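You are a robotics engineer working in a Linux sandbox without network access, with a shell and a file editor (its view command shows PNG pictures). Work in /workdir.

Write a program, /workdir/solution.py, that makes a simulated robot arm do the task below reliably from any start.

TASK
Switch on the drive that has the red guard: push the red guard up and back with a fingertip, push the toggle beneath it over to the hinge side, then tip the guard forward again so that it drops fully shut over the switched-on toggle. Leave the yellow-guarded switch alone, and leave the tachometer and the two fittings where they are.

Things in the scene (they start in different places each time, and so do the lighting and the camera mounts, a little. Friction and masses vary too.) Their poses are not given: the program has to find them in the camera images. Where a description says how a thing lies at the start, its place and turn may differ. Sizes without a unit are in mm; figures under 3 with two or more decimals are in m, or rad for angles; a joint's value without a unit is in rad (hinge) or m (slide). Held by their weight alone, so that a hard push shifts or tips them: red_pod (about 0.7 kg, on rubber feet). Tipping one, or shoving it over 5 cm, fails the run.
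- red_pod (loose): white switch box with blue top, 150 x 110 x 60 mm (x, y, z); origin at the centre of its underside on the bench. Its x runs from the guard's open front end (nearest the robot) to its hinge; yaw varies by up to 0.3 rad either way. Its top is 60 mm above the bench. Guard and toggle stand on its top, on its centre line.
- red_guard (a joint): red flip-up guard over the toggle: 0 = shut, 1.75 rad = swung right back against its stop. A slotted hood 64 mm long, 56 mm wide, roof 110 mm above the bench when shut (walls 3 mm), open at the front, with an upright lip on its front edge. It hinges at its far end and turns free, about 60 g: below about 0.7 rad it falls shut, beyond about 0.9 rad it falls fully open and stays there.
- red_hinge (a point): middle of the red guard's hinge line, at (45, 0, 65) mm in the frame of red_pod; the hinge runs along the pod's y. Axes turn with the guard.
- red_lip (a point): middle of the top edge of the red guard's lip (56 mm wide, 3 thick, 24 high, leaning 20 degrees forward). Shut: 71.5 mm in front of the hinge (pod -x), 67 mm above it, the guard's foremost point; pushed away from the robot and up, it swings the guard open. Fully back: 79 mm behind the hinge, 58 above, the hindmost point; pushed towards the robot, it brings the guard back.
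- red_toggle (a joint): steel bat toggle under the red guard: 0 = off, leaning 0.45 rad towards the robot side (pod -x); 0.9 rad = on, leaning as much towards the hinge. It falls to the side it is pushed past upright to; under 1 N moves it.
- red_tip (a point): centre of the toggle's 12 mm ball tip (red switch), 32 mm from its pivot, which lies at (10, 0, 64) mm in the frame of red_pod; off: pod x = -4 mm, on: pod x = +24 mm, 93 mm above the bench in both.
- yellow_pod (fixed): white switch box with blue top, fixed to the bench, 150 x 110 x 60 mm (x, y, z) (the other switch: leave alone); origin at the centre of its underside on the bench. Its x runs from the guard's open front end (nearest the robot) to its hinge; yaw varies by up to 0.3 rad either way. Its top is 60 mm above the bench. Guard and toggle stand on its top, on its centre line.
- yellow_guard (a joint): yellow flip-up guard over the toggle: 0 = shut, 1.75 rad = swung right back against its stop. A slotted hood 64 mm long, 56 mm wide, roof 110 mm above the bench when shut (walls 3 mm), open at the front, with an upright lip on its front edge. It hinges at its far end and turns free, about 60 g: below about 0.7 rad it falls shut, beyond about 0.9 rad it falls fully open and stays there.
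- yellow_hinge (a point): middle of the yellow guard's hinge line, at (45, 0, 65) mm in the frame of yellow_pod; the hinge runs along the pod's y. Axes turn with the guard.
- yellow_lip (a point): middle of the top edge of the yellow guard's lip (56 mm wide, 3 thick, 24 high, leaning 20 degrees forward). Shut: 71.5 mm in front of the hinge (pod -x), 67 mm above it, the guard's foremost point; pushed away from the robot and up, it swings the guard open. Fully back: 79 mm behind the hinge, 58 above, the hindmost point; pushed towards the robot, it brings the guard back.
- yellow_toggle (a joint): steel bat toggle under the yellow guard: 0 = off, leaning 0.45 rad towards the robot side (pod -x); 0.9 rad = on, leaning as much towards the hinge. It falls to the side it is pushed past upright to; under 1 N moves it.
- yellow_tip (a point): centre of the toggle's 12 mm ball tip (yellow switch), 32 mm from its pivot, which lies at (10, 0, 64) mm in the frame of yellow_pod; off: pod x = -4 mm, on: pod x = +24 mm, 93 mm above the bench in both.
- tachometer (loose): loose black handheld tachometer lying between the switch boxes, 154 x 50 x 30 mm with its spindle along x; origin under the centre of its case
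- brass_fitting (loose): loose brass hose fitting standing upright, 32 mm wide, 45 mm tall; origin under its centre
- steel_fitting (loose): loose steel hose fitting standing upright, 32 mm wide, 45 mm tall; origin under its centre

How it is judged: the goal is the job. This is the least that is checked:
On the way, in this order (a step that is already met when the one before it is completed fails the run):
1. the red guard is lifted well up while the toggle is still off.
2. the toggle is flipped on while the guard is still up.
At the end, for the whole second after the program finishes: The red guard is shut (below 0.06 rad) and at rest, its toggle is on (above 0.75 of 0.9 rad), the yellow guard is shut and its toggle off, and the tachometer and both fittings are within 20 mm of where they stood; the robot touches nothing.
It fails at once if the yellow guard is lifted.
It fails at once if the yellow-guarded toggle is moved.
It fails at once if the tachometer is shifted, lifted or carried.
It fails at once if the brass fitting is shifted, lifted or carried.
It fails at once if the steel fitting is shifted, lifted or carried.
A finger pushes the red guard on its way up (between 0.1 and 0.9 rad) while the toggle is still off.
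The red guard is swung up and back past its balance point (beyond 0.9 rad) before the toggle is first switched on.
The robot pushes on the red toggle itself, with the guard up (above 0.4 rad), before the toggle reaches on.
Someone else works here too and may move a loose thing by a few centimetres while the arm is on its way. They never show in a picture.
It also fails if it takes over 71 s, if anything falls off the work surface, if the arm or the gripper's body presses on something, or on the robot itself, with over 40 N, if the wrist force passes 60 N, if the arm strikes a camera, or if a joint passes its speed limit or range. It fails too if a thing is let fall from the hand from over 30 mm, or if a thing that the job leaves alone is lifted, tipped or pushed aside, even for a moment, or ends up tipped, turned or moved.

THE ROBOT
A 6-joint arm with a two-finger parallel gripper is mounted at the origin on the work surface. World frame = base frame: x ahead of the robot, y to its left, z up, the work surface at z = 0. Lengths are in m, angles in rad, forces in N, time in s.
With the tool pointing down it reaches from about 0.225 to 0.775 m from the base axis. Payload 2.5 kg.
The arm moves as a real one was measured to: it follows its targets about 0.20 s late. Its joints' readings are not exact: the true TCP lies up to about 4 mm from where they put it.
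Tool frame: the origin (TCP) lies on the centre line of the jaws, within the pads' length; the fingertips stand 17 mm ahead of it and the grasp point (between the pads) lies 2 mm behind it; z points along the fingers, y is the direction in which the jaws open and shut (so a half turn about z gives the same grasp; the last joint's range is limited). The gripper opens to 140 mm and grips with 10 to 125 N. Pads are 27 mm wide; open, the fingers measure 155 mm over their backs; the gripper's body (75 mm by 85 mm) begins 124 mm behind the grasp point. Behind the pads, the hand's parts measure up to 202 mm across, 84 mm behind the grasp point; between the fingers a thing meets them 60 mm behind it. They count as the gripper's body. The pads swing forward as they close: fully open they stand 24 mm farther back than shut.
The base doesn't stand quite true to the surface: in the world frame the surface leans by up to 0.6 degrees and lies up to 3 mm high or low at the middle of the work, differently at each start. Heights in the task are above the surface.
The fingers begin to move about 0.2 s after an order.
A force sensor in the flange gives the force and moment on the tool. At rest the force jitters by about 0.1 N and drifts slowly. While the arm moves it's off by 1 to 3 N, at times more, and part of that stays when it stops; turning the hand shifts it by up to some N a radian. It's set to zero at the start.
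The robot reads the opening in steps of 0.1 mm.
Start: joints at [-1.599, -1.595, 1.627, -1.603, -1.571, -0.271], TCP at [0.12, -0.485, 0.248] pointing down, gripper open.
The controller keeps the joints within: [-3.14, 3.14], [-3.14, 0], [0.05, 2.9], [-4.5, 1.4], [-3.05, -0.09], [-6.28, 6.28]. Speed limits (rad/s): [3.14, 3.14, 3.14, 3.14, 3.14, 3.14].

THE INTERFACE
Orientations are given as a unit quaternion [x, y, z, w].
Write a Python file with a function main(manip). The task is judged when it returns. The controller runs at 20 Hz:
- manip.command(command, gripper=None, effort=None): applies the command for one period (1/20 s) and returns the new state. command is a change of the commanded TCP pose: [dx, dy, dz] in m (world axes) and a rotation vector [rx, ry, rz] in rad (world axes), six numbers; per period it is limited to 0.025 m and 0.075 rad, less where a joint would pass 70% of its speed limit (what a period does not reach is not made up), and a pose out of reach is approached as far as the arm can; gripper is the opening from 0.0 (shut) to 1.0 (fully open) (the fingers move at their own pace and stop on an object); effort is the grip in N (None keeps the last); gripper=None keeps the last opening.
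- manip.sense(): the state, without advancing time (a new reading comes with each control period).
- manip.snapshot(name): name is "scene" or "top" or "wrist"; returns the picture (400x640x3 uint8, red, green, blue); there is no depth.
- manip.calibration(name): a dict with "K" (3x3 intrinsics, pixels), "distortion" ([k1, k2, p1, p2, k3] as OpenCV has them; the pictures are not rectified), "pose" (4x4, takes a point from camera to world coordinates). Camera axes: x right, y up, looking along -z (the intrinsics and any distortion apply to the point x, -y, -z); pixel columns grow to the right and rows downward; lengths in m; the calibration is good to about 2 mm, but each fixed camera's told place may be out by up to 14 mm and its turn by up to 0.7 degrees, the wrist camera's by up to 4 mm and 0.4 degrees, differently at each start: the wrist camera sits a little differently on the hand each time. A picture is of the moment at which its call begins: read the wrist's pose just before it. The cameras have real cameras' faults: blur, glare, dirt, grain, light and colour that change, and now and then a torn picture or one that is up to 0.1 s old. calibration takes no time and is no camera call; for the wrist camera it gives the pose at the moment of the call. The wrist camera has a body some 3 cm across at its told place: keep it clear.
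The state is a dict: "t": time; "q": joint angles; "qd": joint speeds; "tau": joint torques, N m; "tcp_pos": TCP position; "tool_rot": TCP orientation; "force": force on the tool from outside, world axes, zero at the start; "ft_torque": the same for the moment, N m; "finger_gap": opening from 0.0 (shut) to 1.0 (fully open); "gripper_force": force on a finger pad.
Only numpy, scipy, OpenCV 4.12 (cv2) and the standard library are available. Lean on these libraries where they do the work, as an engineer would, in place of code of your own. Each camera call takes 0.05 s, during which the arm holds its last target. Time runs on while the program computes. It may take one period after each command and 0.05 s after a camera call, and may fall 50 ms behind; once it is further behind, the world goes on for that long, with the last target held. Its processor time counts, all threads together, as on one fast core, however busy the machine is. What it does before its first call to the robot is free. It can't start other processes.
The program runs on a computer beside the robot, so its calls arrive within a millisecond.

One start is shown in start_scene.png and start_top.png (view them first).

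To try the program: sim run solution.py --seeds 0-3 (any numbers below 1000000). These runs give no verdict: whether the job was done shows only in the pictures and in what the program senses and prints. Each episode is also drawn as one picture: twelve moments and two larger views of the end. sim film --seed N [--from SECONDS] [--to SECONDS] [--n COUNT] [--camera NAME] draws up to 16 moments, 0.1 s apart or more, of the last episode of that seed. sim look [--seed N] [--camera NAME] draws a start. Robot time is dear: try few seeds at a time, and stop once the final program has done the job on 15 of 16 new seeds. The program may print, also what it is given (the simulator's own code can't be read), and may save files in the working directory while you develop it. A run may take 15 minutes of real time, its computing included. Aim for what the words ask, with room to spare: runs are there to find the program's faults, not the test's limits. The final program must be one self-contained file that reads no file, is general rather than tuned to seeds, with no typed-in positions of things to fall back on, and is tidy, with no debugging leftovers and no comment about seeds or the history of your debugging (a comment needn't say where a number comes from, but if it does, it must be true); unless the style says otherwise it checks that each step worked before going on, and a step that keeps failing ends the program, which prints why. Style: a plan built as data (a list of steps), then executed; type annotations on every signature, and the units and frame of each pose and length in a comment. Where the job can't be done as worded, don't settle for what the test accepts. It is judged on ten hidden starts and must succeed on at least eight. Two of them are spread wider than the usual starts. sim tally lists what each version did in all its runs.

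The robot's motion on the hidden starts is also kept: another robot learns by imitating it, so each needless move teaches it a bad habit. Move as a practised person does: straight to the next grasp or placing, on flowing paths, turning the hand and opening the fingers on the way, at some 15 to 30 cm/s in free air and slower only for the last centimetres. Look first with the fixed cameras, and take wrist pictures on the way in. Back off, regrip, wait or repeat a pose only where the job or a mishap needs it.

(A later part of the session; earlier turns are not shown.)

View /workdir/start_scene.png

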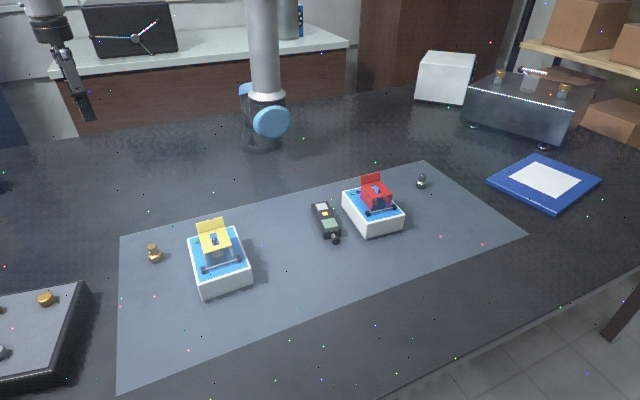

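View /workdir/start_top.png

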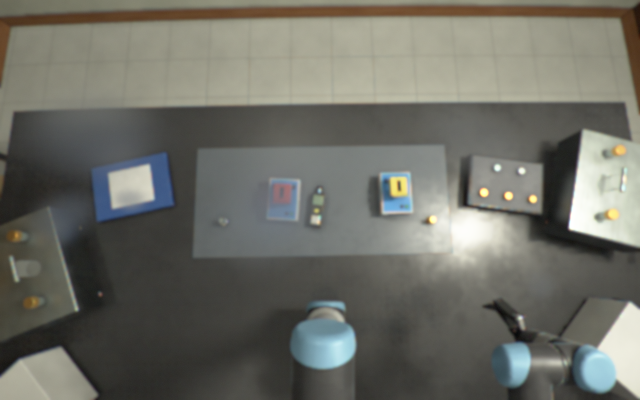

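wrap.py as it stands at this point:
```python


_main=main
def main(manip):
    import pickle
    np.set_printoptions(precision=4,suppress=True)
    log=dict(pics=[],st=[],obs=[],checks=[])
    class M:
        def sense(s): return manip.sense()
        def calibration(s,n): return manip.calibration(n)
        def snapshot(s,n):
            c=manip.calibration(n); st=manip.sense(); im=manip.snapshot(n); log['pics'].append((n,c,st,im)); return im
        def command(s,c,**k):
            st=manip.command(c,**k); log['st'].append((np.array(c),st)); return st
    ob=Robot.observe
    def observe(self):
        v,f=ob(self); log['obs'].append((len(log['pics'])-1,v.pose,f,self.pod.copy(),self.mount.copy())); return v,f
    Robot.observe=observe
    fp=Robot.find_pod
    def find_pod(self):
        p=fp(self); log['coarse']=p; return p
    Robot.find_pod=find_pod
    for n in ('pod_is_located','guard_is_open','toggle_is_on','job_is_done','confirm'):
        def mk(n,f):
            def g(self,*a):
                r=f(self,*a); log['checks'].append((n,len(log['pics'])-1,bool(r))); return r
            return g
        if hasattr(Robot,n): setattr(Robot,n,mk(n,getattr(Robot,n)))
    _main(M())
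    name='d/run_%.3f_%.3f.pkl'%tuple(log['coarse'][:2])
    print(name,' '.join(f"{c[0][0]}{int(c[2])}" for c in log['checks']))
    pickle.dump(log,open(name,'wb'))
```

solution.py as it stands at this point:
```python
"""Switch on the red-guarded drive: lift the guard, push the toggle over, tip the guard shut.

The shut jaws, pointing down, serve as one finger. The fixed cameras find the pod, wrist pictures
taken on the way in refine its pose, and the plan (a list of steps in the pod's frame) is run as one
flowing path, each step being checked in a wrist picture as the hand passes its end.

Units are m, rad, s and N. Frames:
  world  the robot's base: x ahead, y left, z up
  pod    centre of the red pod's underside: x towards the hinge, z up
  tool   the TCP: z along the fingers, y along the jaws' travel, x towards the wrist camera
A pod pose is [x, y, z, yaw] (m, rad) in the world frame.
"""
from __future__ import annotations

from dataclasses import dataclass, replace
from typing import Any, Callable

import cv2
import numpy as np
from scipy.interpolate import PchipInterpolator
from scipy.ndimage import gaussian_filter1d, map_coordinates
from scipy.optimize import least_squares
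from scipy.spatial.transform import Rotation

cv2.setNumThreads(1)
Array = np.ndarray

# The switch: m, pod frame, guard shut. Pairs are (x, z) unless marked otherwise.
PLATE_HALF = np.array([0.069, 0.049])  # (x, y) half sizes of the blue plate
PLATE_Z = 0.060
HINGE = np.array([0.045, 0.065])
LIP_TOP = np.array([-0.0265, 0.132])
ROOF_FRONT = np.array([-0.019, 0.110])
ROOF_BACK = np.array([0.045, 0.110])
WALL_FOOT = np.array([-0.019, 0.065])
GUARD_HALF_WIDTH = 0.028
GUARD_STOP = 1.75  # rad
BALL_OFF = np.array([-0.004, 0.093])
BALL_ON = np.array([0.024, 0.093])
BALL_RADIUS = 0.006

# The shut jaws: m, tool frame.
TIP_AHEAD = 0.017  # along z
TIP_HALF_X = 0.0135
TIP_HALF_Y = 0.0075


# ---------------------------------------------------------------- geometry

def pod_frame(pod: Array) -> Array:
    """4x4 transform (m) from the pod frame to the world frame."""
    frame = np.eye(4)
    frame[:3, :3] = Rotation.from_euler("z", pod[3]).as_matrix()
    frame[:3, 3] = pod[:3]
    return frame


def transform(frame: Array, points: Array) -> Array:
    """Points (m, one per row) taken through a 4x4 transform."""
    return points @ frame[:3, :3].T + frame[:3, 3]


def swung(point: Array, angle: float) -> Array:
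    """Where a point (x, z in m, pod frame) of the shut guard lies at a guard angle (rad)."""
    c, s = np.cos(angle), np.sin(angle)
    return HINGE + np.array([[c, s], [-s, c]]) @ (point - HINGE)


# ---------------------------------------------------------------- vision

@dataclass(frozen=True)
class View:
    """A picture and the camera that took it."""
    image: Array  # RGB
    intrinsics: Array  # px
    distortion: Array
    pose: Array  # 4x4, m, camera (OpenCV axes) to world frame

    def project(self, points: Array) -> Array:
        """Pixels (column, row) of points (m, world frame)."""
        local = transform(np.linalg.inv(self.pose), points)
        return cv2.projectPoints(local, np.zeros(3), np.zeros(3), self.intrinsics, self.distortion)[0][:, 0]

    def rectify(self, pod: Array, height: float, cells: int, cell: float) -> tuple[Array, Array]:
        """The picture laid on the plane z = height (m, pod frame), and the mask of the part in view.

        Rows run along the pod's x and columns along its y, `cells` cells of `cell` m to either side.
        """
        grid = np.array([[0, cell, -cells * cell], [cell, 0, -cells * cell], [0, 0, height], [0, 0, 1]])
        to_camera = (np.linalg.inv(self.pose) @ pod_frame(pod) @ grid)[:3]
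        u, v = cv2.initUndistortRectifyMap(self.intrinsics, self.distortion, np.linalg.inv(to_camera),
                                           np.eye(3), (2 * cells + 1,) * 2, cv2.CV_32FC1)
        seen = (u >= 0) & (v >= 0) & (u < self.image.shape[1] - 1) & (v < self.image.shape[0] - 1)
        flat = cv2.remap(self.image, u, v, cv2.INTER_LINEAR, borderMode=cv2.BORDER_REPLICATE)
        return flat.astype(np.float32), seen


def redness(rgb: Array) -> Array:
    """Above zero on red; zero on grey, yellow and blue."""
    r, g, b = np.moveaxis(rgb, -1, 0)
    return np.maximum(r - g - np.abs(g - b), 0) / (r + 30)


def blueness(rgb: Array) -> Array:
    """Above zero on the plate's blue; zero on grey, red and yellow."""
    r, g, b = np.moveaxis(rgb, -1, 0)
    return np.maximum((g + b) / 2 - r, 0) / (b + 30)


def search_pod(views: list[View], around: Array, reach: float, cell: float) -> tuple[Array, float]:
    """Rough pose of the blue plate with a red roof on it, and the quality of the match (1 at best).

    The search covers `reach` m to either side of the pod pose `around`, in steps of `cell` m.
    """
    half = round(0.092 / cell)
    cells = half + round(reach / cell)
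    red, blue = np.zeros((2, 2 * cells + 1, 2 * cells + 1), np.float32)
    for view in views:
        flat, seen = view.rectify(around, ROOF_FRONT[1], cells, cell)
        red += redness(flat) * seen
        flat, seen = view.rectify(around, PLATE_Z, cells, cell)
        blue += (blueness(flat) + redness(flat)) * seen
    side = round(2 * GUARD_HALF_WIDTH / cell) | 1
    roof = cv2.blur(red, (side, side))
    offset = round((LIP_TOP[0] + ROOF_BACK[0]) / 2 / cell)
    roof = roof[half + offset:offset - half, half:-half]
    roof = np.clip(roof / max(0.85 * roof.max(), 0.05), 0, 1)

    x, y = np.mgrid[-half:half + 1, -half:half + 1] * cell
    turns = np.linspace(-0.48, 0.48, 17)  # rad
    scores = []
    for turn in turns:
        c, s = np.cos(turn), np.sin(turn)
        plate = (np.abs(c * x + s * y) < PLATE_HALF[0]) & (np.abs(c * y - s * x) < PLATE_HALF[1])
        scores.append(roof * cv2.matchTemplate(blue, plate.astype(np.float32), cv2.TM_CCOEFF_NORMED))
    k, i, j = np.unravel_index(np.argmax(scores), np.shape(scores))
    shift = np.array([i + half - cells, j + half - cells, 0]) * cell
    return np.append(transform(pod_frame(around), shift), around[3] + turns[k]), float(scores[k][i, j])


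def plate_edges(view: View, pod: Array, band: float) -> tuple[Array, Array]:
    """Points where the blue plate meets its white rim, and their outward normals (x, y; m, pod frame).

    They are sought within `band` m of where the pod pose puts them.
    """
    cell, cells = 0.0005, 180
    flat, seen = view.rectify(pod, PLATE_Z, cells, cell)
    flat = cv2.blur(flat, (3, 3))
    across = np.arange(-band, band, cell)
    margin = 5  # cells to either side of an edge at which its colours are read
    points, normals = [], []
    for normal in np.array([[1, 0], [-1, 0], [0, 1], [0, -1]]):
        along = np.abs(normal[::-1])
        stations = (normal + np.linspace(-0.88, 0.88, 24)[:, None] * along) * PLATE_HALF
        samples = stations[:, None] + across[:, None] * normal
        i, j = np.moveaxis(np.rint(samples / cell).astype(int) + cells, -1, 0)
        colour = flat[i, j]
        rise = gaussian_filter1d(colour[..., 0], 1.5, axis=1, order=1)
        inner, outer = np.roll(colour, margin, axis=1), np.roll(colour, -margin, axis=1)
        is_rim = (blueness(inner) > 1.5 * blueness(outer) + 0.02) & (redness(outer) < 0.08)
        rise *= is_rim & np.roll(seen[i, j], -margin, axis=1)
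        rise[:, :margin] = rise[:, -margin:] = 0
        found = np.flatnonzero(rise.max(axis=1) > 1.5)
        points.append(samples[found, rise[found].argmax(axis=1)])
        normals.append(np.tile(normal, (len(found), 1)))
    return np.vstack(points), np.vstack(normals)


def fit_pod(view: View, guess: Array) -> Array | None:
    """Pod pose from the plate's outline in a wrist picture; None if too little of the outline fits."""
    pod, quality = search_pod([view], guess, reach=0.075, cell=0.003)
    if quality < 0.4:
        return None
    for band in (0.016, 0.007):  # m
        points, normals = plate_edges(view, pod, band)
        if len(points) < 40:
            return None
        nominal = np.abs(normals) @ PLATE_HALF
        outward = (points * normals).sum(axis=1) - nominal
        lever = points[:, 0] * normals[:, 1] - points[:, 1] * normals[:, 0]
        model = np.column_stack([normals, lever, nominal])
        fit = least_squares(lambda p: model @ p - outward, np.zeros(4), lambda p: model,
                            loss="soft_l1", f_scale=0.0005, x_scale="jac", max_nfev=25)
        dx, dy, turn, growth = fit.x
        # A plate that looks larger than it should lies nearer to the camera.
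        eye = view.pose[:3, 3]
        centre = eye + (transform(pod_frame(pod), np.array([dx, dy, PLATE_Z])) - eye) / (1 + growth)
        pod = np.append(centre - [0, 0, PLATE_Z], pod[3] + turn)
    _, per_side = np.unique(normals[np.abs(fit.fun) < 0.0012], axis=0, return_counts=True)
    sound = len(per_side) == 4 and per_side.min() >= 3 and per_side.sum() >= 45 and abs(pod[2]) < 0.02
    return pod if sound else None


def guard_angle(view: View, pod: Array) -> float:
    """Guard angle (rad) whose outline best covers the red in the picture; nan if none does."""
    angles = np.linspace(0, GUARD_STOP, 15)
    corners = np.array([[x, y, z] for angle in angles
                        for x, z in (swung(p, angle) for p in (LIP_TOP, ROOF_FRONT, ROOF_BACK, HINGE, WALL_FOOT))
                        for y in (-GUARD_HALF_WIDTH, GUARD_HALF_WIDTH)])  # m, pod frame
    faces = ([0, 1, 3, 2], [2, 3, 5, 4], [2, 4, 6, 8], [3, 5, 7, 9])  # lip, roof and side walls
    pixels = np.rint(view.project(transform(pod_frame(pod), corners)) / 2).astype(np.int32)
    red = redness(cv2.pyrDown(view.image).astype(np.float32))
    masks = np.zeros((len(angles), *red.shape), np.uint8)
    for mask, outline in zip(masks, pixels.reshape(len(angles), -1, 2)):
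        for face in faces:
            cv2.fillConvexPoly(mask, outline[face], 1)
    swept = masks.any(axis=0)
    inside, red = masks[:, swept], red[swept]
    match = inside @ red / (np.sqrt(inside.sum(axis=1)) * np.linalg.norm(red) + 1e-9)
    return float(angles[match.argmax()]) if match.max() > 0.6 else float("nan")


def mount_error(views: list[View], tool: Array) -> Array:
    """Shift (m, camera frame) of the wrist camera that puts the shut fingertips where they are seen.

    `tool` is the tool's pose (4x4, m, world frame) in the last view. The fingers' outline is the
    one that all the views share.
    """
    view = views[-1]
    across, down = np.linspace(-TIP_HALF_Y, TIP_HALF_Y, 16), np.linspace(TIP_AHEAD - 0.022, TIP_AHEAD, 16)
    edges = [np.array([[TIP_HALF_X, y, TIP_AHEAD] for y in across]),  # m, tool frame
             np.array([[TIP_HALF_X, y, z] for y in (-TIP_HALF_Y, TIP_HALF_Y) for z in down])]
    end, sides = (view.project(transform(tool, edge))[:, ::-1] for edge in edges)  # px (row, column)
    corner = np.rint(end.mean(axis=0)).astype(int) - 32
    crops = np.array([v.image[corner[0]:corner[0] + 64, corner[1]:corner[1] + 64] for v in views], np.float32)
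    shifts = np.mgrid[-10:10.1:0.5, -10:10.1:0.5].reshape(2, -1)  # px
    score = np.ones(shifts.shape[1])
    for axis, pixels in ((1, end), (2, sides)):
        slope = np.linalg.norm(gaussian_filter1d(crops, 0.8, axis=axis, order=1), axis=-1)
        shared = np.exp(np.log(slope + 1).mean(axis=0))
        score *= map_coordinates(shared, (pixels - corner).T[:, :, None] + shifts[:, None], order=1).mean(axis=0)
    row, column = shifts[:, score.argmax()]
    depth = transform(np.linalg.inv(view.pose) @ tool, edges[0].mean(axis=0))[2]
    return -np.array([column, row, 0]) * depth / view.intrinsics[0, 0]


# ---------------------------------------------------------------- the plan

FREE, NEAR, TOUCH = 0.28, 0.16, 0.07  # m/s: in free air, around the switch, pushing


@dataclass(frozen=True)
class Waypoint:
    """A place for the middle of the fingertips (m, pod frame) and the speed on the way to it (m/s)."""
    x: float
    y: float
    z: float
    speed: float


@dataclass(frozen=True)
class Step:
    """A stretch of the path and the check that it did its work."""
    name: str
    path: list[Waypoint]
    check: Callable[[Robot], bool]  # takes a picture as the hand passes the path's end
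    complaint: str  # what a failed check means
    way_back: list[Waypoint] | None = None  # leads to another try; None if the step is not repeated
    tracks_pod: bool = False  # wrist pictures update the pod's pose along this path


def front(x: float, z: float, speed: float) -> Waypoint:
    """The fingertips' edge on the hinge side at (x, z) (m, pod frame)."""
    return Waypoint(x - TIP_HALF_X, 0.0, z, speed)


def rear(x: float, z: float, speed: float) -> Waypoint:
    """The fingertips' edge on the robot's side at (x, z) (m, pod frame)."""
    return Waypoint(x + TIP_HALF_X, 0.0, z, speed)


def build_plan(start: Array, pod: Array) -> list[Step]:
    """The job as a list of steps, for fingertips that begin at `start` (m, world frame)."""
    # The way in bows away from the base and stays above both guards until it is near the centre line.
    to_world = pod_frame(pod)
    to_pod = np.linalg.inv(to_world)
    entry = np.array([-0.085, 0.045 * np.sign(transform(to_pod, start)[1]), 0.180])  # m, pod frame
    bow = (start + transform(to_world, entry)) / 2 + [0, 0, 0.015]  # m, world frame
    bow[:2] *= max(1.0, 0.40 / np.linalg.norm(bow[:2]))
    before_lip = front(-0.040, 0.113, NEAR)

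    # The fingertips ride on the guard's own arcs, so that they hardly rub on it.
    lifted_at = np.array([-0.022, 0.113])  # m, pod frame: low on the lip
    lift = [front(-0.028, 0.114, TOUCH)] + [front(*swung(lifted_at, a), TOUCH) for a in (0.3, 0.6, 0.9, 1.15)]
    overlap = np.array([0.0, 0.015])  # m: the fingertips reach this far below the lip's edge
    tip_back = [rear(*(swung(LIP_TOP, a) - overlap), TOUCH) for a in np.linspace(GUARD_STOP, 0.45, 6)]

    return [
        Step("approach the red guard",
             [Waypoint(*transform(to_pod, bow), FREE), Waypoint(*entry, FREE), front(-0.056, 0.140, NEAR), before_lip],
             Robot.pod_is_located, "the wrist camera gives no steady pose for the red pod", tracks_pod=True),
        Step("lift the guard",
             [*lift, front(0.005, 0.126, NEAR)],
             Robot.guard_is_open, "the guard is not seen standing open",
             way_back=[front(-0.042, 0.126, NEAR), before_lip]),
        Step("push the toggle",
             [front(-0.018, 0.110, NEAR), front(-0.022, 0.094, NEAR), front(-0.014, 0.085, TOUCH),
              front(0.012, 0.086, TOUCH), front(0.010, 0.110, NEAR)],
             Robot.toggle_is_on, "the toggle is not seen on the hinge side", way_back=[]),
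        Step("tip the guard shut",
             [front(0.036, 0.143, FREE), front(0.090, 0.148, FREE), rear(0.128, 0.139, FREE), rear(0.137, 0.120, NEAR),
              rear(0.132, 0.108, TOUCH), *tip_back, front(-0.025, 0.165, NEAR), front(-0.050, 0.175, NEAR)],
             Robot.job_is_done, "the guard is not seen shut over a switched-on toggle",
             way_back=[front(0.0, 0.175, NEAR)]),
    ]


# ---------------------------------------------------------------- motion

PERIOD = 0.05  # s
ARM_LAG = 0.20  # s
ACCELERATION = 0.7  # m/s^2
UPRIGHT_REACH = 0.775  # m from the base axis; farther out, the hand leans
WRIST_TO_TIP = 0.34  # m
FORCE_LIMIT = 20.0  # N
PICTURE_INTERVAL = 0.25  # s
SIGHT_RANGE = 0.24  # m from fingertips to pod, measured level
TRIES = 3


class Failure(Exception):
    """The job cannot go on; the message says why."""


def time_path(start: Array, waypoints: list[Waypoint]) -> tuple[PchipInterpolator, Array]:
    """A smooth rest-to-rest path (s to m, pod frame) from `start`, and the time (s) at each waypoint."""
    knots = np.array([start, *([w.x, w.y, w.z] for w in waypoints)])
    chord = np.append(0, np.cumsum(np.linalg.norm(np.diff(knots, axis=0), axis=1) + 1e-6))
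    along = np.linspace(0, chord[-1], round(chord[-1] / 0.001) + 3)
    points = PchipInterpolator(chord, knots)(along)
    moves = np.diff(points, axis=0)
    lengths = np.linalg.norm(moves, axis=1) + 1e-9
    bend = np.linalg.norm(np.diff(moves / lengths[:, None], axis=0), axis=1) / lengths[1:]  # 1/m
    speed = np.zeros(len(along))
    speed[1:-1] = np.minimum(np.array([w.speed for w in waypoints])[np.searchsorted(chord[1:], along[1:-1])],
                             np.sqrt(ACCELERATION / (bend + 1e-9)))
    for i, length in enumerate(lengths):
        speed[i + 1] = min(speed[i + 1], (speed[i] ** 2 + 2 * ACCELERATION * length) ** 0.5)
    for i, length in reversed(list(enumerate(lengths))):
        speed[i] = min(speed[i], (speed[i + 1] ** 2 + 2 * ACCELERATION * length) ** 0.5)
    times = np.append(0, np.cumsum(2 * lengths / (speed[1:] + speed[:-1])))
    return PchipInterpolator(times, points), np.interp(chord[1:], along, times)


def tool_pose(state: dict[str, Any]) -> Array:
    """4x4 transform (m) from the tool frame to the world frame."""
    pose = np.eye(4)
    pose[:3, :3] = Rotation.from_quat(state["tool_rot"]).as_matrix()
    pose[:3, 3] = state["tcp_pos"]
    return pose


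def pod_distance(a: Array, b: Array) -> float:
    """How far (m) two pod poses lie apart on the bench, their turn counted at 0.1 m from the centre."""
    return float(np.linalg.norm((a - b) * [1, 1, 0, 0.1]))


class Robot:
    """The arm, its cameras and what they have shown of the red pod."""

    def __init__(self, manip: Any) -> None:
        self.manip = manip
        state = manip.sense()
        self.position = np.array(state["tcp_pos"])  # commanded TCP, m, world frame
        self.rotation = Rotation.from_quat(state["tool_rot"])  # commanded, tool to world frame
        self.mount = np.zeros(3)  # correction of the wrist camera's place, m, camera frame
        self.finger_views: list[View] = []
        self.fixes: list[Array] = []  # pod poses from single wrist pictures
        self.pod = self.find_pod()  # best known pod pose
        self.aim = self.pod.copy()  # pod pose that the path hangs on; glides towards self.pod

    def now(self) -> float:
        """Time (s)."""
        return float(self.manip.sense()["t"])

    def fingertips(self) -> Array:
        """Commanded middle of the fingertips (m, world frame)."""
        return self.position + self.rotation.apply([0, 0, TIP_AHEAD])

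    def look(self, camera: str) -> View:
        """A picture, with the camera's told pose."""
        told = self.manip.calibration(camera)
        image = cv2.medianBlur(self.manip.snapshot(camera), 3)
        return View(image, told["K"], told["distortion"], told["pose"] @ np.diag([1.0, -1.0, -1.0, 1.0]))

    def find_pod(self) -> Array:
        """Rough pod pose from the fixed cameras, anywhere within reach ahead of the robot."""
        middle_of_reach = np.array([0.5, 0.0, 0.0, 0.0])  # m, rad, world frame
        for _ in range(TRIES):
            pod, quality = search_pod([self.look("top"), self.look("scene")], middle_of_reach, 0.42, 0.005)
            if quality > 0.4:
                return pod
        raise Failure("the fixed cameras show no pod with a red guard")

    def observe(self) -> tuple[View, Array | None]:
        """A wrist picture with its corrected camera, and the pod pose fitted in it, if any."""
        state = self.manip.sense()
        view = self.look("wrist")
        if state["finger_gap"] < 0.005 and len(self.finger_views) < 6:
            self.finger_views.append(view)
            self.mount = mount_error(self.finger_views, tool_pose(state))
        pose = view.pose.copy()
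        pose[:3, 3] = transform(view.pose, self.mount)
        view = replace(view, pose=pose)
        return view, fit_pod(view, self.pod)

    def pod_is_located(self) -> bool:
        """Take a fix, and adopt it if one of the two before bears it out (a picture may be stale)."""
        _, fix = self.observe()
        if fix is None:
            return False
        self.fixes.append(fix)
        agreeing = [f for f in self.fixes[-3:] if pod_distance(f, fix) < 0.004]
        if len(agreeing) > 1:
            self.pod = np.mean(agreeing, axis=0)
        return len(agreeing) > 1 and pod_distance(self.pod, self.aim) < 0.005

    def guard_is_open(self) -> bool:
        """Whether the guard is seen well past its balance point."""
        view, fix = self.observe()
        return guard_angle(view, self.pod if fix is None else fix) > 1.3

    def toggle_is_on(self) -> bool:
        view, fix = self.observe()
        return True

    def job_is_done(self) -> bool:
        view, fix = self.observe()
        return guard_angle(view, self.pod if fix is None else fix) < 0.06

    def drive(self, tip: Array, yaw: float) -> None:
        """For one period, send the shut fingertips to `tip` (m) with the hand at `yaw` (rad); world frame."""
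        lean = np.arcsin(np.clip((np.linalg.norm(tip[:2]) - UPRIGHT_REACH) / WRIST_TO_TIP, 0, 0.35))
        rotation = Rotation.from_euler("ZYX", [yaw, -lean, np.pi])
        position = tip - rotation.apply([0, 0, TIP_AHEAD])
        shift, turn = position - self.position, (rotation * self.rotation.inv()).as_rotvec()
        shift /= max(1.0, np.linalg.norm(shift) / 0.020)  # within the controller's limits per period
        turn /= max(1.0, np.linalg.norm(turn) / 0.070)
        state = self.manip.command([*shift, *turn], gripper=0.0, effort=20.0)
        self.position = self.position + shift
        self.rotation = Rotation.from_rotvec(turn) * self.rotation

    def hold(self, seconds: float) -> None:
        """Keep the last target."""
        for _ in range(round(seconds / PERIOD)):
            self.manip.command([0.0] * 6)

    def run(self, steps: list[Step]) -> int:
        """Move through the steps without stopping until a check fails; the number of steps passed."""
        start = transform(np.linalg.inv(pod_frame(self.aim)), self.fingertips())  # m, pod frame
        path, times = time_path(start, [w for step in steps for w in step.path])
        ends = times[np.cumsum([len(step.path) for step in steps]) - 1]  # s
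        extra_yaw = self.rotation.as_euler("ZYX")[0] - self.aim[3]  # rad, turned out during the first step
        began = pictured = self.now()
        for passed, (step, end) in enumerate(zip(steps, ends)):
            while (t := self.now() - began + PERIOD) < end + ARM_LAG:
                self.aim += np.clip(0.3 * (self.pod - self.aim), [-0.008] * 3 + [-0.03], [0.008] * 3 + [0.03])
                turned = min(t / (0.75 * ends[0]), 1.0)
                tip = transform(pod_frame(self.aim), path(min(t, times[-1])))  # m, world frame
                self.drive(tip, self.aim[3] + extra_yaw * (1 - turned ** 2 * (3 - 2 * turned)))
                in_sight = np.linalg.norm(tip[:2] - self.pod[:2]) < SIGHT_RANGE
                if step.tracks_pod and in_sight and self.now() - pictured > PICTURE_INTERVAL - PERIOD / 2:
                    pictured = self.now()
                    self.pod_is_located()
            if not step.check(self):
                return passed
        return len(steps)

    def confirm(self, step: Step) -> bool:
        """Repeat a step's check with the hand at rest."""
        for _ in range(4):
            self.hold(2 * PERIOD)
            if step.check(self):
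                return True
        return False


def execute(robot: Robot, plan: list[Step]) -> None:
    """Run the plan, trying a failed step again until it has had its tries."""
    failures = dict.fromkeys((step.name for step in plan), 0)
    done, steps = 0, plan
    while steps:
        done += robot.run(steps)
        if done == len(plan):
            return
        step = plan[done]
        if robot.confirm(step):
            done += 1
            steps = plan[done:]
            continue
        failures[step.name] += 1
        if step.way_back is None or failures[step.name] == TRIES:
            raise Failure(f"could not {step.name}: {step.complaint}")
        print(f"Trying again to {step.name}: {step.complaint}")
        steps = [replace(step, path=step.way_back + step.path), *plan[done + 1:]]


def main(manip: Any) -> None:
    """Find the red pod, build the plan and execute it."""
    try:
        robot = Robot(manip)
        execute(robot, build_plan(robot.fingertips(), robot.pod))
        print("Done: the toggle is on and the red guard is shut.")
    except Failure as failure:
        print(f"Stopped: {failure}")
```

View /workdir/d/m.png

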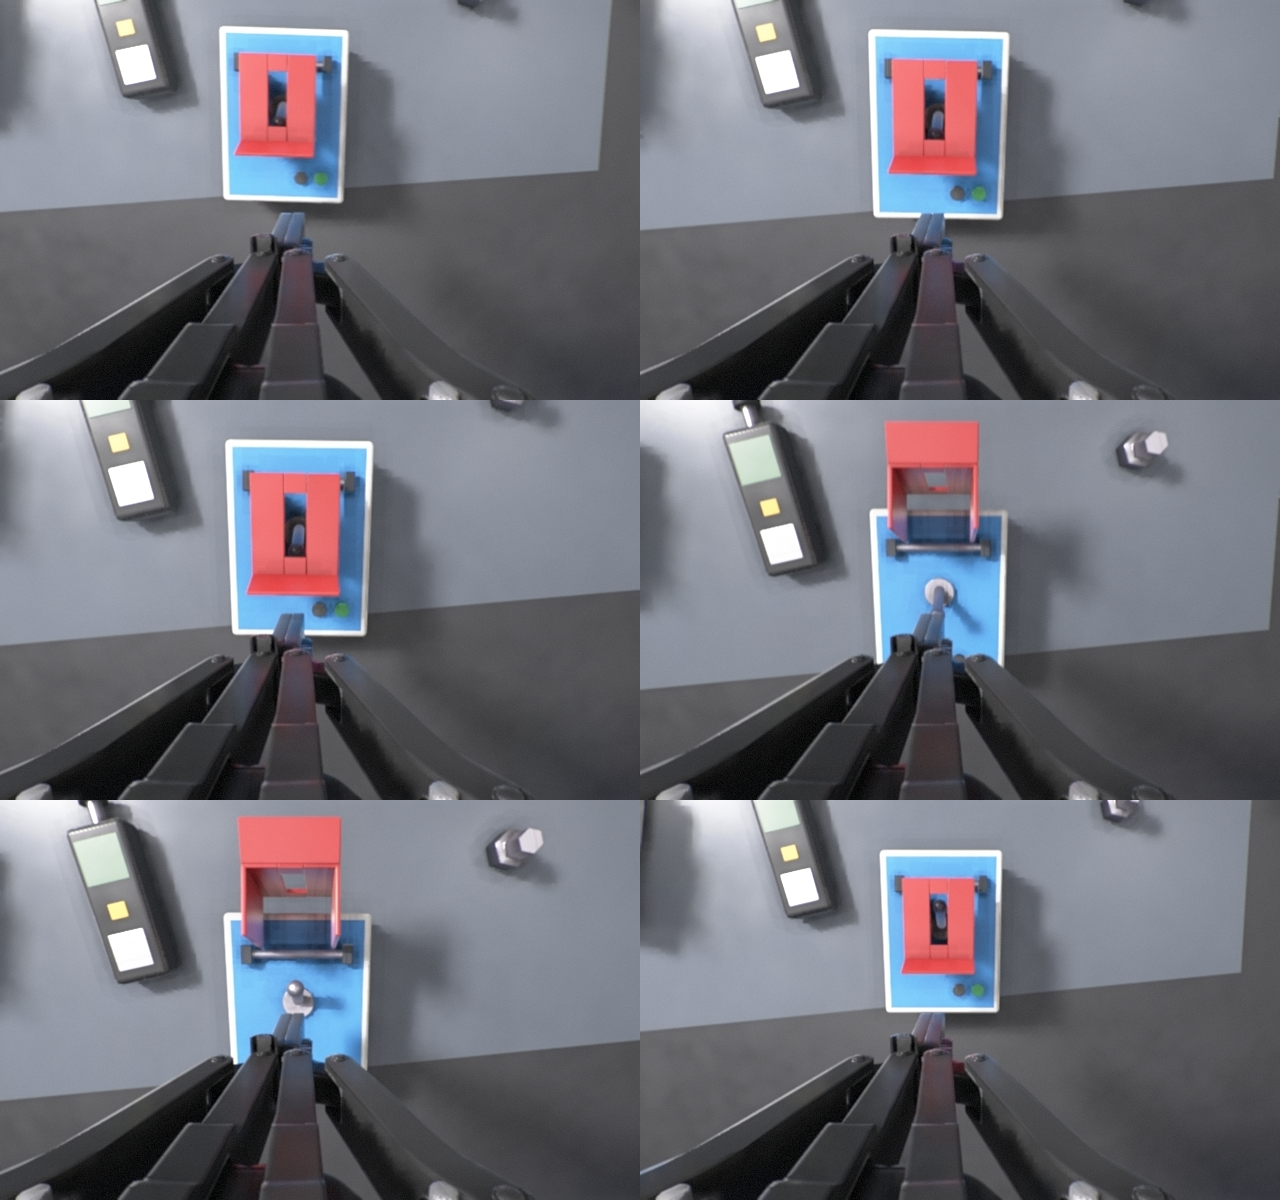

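```bash
cd /workdir; cat > ed.py <<'E'
s=open('solution.py').read()
def between(a,b,new):
    global s
    i=s.index(a);j=s.index(b,i);s=s[:i]+new+s[j:]
def rep(a,b):
    global s
    assert s.count(a)==1,a
    s=s.replace(a,b)
between('def fit_pod','    for band in','''def fit_pod(view: View, pod: Array) -> Array | None:
    """A rough pod pose refined on the plate's outline; None if too little of the outline fits."""
''')
rep("sound = len(per_side) == 4 and per_side.min() >= 3 and per_side.sum() >= 45 and","sound = np.count_nonzero(per_side >= 4) >= 3 and per_side.sum() >= 36 and")
rep("len(points) < 40","len(points) < 36")
rep("BALL_OFF = np.array([-0.004, 0.093])\n","")
rep('def mount_error','''def ball_arrival(before: tuple[View, Array], after: tuple[View, Array]) -> float:
    """How many times more the ball's switched-on place has changed than its surroundings.

    Each argument is a picture of the uncovered toggle with the pod pose that goes with it.
    """
    cell, cells, slack = 0.0005, 64, 8  # m; half size of the patch and its play, in cells
    patches = []
    for (view, pod), size in ((before, cells + slack), (after, cells)):
        centre = np.append(transform(pod_frame(pod), np.array([BALL_ON[0], 0, 0])), pod[3])
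        patches.append(cv2.GaussianBlur(view.rectify(centre, PLATE_Z, size, cell)[0], (0, 0), 1.5))
    old, new = patches
    column, row = cv2.minMaxLoc(cv2.matchTemplate(old, new, cv2.TM_CCOEFF_NORMED))[3]
    old = old[row:row + len(new), column:column + len(new)].reshape(-1, 3)
    old, new = np.column_stack([old, np.ones(len(old))]), new.reshape(-1, 3)
    relit = old @ np.linalg.lstsq(old, new, rcond=None)[0]
    change = np.linalg.norm(new - relit, axis=1)

    eye = transform(np.linalg.inv(pod_frame(after[1])), after[0].pose[:3, 3])  # m, pod frame
    ball = np.array([BALL_ON[0], 0, BALL_ON[1]])  # m, pod frame
    parallax = (ball - eye) * (ball[2] - PLATE_Z) / (eye[2] - ball[2])
    x, y = np.mgrid[-cells:cells + 1, -cells:cells + 1].reshape(2, -1) * cell
    radii = np.hypot(x - parallax[0], y - parallax[1]) / BALL_RADIUS
    return float(change[radii < 1].mean() / (np.median(change[(radii > 1.4) & (radii < 3)]) + 2))


def mount_error''')
rep("0.28, 0.16, 0.07 ","0.28, 0.16, 0.08 ")
rep("    way_back: list[Waypoint] | None = None  # leads to another try; None if the step is not repeated\n","    retry: list[Waypoint]  # the path for another try\n")
between("    before_lip = front","# ---------------------------------------------------------------- motion",'''    descend = [front(-0.054, 0.142, NEAR), front(-0.048, 0.117, NEAR)]

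    # A level push would bind on the lip: the fingertips meet it already rising, and ride on its arc.
    low_on_lip = np.array([-0.022, 0.113])  # (x, z), m, pod frame
    lift = [front(-0.041, 0.096, NEAR), front(*below_lip(0.0, 0.020), TOUCH), front(*below_lip(0.25, 0.016), TOUCH),
            *(front(*swung(low_on_lip, angle), TOUCH) for angle in (0.6, 0.9, 1.17)), front(0.012, 0.129, NEAR)]
    flip = [front(-0.018, 0.111, NEAR), front(-0.024, 0.095, NEAR), front(-0.015, 0.085, TOUCH),
            front(0.013, 0.086, TOUCH), front(0.010, 0.105, NEAR)]
    tip_forward = [front(0.034, 0.140, FREE), front(0.090, 0.149, FREE), rear(0.126, 0.141, FREE),
                   rear(0.141, 0.115, NEAR), rear(0.137, 0.086, NEAR), rear(*below_lip(GUARD_STOP, 0.020), TOUCH),
                   rear(*below_lip(1.5, 0.016), TOUCH),
                   *(rear(*below_lip(angle, 0.014), TOUCH) for angle in (1.25, 1.0, 0.75, 0.48)),
                   front(-0.035, 0.170, NEAR)]

    return [
        Step("approach the red guard", [Waypoint(*transform(to_pod, bow), FREE), Waypoint(*entry, FREE), *descend],
             Robot.pod_is_located, "the wrist camera gives no steady pose for the red pod",
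             retry=[front(-0.075, 0.180, NEAR), *descend], tracks_pod=True),
        Step("lift the guard", lift,
             Robot.guard_is_open, "the guard is not seen standing open",
             retry=[front(-0.020, 0.150, NEAR), *descend, *lift]),
        Step("push the toggle over", flip,
             Robot.toggle_is_on, "the toggle is not seen on the hinge side",
             retry=[front(0.005, 0.120, NEAR), *flip]),
        Step("tip the guard shut", tip_forward,
             Robot.guard_is_shut, "the guard is not seen shut",
             retry=[front(0.0, 0.175, NEAR), *tip_forward]),
    ]


''')
rep('def build_plan','''def below_lip(angle: float, depth: float) -> Array:
    """The point (x, z in m, pod frame) `depth` m below the lip's free edge at a guard angle (rad)."""
    return swung(LIP_TOP, angle) - [0.0, depth]


def build_plan''')
rep("        self.pod = self.find_pod()","        self.toggle_off: tuple[View, Array] | None = None  # the uncovered toggle before the push\n        self.pod = self.find_pod()")
rep("def observe(self) ->","def observe(self, guard_shut: bool) ->")
between("        return view, fit_pod(view, self.pod)","    def drive",'''        rough, quality = search_pod([view], self.pod, 0.075, 0.003) if guard_shut else (self.pod, 1.0)
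        fix = fit_pod(view, rough) if quality > MIN_MATCH else None
        if fix is not None:
            self.fixes.append(fix)
        return view, fix

    def adopt_fix(self) -> bool:
        """Take the latest fix for the pod's pose if one of the two before bears it out (a picture may be stale)."""
        agreeing = [fix for fix in self.fixes[-3:] if pod_distance(fix, self.fixes[-1]) < 0.004]
        if len(agreeing) > 1:
            self.pod = np.median(agreeing, axis=0)
        return len(agreeing) > 1

    def pod_is_located(self) -> bool:
        """Whether a new picture confirms the pod pose that the hand is aiming at."""
        _, fix = self.observe(guard_shut=True)
        return fix is not None and self.adopt_fix() and pod_distance(self.pod, self.aim) < 0.005

    def guard_is_open(self) -> bool:
        """Whether the guard is seen well past its balance point."""
        view, fix = self.observe(guard_shut=False)
        self.toggle_off = view, self.pod if fix is None else fix
        return guard_angle(*self.toggle_off) > 1.3

    def toggle_is_on(self) -> bool:
        """Whether the toggle's ball has appeared on the hinge side."""
        view, fix = self.observe(guard_shut=False)
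        return ball_arrival(self.toggle_off, (view, self.pod if fix is None else fix)) > 2.0

    def guard_is_shut(self) -> bool:
        """Whether the guard is seen lying shut."""
        view, fix = self.observe(guard_shut=True)
        return guard_angle(view, self.pod if fix is None else fix) < 0.06

''')
rep("if quality > 0.4:","if quality > MIN_MATCH:")
rep("TRIES = 3\n","MIN_MATCH = 0.4  # least quality of a rough pod pose\nTRIES = 3\n")
rep('def time_path','''class Blocked(Exception):
    """The hand met something solid."""


def time_path''')
between("    def hold(","def main",'''    def back_off(self) -> None:
        """Take the load off the hand by raising it 0.05 m."""
        tip, yaw = self.fingertips(), self.rotation.as_euler("ZYX")[0]
        for rise in np.linspace(0.01, 0.05, 8):  # m
            self.drive(tip + [0, 0, rise], yaw)

    def run(self, steps: list[Step]) -> Iterator[Step]:
        """Move through the steps without stopping, yielding each as it passes its check; stop at one that fails."""
        self.aim = self.pod.copy()
        start = transform(np.linalg.inv(pod_frame(self.aim)), self.fingertips())  # m, pod frame
        path, times = time_path(start, [w for step in steps for w in step.path])
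        ends = times[np.cumsum([len(step.path) for step in steps]) - 1]  # s
        extra_yaw = self.rotation.as_euler("ZYX")[0] - self.aim[3]  # rad, turned out during the first step
        began = next_picture = self.now()

        def advance() -> None:
            t = self.now() - began + PERIOD
            self.aim += np.clip(0.35 * (self.pod - self.aim), -AIM_GLIDE, AIM_GLIDE)
            turned = min(t / (0.8 * ends[0]), 1.0)
            self.drive(transform(pod_frame(self.aim), path(min(t, times[-1]))),
                       self.aim[3] + extra_yaw * (1 - turned ** 2 * (3 - 2 * turned)))
            if np.linalg.norm(self.manip.sense()["force"]) > FORCE_LIMIT:
                raise Blocked(f"the hand met more than {FORCE_LIMIT:.0f} N")

        for step, end in zip(steps, ends):
            while self.now() - began + PERIOD < end + ARM_LAG:
                in_sight = np.linalg.norm(self.position[:2] - self.pod[:2]) < SIGHT_RANGE
                if step.tracks_pod and in_sight and self.now() > next_picture:
                    next_picture = self.now() + PICTURE_INTERVAL - PERIOD / 2
                    self.pod_is_located()
                advance()
            if not step.check(self):
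                advance()  # one faulty picture is no reason to stop
                if not step.check(self):
                    return
            yield step

    def confirm(self, step: Step) -> bool:
        """Repeat a step's check with the hand at rest, bringing the pod's pose up to date."""
        for _ in range(3):
            for _ in range(3):
                self.manip.command([0.0] * 6)
            if step.check(self):
                return True
        self.adopt_fix()
        return False


def execute(robot: Robot, plan: list[Step]) -> None:
    """Run the plan, trying a failed step again until it has had its tries."""
    failures: Counter[str] = Counter()
    remaining = list(plan)
    while remaining:
        try:
            for _ in robot.run(list(remaining)):
                remaining.pop(0)
            if not remaining or robot.confirm(remaining[0]):
                remaining = remaining[1:]
                continue
            reason = remaining[0].complaint
        except Blocked as blocked:
            robot.back_off()
            reason = str(blocked)
        step = remaining[0]
        failures[step.name] += 1
        if failures[step.name] == TRIES:
            raise Failure(f"could not {step.name}: {reason}")
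        print(f"Trying again to {step.name}: {reason}")
        remaining[0] = replace(step, path=step.retry)


''')
rep("from dataclasses","from collections import Counter\nfrom dataclasses")
rep("Any, Callable","Any, Callable, Iterator")
rep("FORCE_LIMIT = 20.0  # N\n","FORCE_LIMIT = 20.0  # N\nAIM_GLIDE = np.array([0.008, 0.008, 0.008, 0.03])  # m and rad per period, world frame\n")
open('solution.py','w').write(s)
w=open('wrap.py').read().replace("def observe(self):","def observe(self,**k):").replace("ob(self)","ob(self,**k)")
open('wrap.py','w').write(w)
E
python3 ed.py; rm p1.py p2.py a1.py a2.py d/run_*
cat > summ.py <<'E'
import sys,pickle
from solution import *
np.set_printoptions(precision=1,suppress=True,linewidth=220)
rows=[]
for fn in sys.argv[1:]:
    L=pickle.load(open(fn,'rb'));O={o[0]:o for o in L['obs']}
    def VP(i):
        n,c,s,im=L['pics'][i];o=O[i];return View(cv2.medianBlur(im,3),c['K'],c['distortion'],o[1]),(o[3] if o[2] is None else o[2])
    idx={n:i for n,i,r in L['checks']}
    pod=L['obs'][-1][3];inv=np.linalg.inv(pod_frame(pod))
    print(fn,'pod',pod*1e3,'coarse-',(L['coarse']-pod)*1e3,'mount',L['obs'][-1][4][:2]*1e3)
    print('   fixes',' '.join('%.2f:'%L['pics'][o[0]][2]['t']+('-' if o[2] is None else '(%.0f %.0f %.0f)'%tuple((o[2]-pod)[:3]*1e3)) for o in L['obs']))
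    if 'guard_is_shut' not in idx: print('INCOMPLETE');continue
    a,g,t,c=[idx[k] for k in('pod_is_located','guard_is_open','toggle_is_on','guard_is_shut')]
    T=np.array([s['t'] for _,s in L['st']]);F=np.array([s['force'] for _,s in L['st']]);tt=[L['pics'][i][2]['t'] for i in(a,g,t,c)]
    pk=[np.linalg.norm((f:=F[(T>x)&(T<y)])-np.median(f,0),axis=1).max() for x,y in zip(tt,tt[1:])]
    print('   open',guard_angle(*VP(g)),'ball %.1f'%ball_arrival(VP(g),VP(t)),'shut',guard_angle(*VP(c)),'dF',np.array(pk),'maxgap %.2f'%np.diff(T).max(),'elbow %.2f'%min(s['q'][2] for _,s in L['st']))
    r=[]
    for i in(a,g,t,c):
        v,p=VP(i);v=replace(v,image=L['pics'][i][3]);q=np.append(transform(pod_frame(p),np.array([.015,0,0])),p[3]);r.append(v.rectify(q,.09,110,.00065)[0][::-1,::-1,::-1])
    rows.append(np.hstack(r))
if len(rows)%2: rows.append(rows[0]*0)
cv2.imwrite('d/m.png',np.vstack([np.hstack(rows[i:i+2]) for i in range(0,len(rows),2)]).astype(np.uint8))
E
cat > go.sh <<'E'
cat solution.py wrap.py > dev.py; sim run dev.py --seeds $1 | grep -v 'drawn\|printed' | tee d/out.txt; python3 summ.py $(grep -o 'd/run_[^ ]*' d/out.txt)
E
bash go.sh 2-5
```

View /workdir/d/m.png

```text
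seed 2: ran (12.65 s)
  peaks (forces smoothed over 0.04 s; joint_speed as a share of its limit): {'wrist_N': 1.34, 'joint_speed': 0.3}
    Done: the toggle is on and the red guard is shut.
    d/run_0.605_0.205.pkl p0 p0 p0 p1 p1 p1 p1 g1 t1
seed 3: ran (11.25 s)
  peaks (forces smoothed over 0.04 s; joint_speed as a share of its limit): {'wrist_N': 1.39, 'joint_speed': 0.23}
    Done: the toggle is on and the red guard is shut.
    d/run_0.430_-0.155.pkl p0 p0 p0 p0 p1 p1 p1 g1 t1
seed 4: ran (12.9 s)
  peaks (forces smoothed over 0.04 s; joint_speed as a share of its limit): {'wrist_N': 1.34, 'joint_speed': 0.3}
    Done: the toggle is on and the red guard is shut.
    d/run_0.575_0.285.pkl p0 p0 p1 p1 p1 p1 p1 g1 t1
seed 5: ran (11.8 s)
  peaks (forces smoothed over 0.04 s; joint_speed as a share of its limit): {'wrist_N': 1.39, 'joint_speed': 0.28}
    Done: the toggle is on and the red guard is shut.
    d/run_0.585_-0.100.pkl p0 p1 p1 p1 p1 p1 p1 g1 t1
4 run
d/run_0.605_0.205.pkl pod [600.8 197.2   0.5  56.3] coarse- [  4.2   7.8  -0.5 -56.3] mount [-1.  -2.9]
   fixes 2.50:- 2.75:(-1 0 -2) 3.00:(-0 -0 -0) 3.25:(-0 -0 -0) 3.50:(0 0 -0) 3.75:(0 -0 0) 3.85:(-0 0 0) 6.15:(-0 0 0) 7.35:(1 0 0) 11.30:(-0 -0 -0)
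INCOMPLETE
d/run_0.430_-0.155.pkl pod [ 424.7 -151.2   -0.8  -97.8] coarse- [ 5.3 -3.8  0.8 97.8] mount [ 0.3 -0.6]
   fixes 1.10:(-2 -4 4) 1.35:(-0 3 -3) 1.60:(-0 2 -2) 1.85:(1 8 -4) 2.10:(-0 1 -0) 2.35:(0 0 0) 2.45:(0 -0 0) 4.70:(-1 -0 2) 5.90:(-0 -0 2) 9.90:(-0 -0 0)
INCOMPLETE
d/run_0.575_0.285.pkl pod [590.5 279.4   1.1 -42.5] coarse- [-15.5   5.6  -1.1  42.5] mount [0.3 1. ]
   fixes 2.70:(-3 3 -5) 2.95:(-2 3 -5) 3.20:(-1 2 -3) 3.45:(-0 1 -0) 3.70:(-0 1 -0) 3.95:(0 0 0) 4.10:(0 -0 0) 6.35:(0 -0 1) 7.55:(1 -0 1) 11.55:(0 -0 0)
INCOMPLETE
d/run_0.585_-0.100.pkl pod [ 587.9  -98.8   -0.7 -318. ] coarse- [-2.9 -1.2  0.7 18. ] mount [-1.   2.9]
   fixes 1.65:(-1 1 -3) 1.90:(-1 1 -2) 2.15:(-0 0 -1) 2.40:(-0 0 1) 2.65:(0 0 0) 2.90:(-0 -0 -0) 3.00:(0 0 0) 5.25:(-0 -0 0) 6.45:(1 -0 1) 10.45:(0 -0 0)
INCOMPLETE
Traceback (most recent call last):
  File "/workdir/summ.py", line 23, in <module>
    cv2.imwrite('d/m.png',np.vstack([np.hstack(rows[i:i+2]) for i in range(0,len(rows),2)]).astype(np.uint8))
                          ~~~~~~~~~^^^^^^^^^^^^^^^^^^^^^^^^^^^^^^^^^^^^^^^^^^^^^^^^^^^^^^^^
ValueError: need at least one array to concatenate
```

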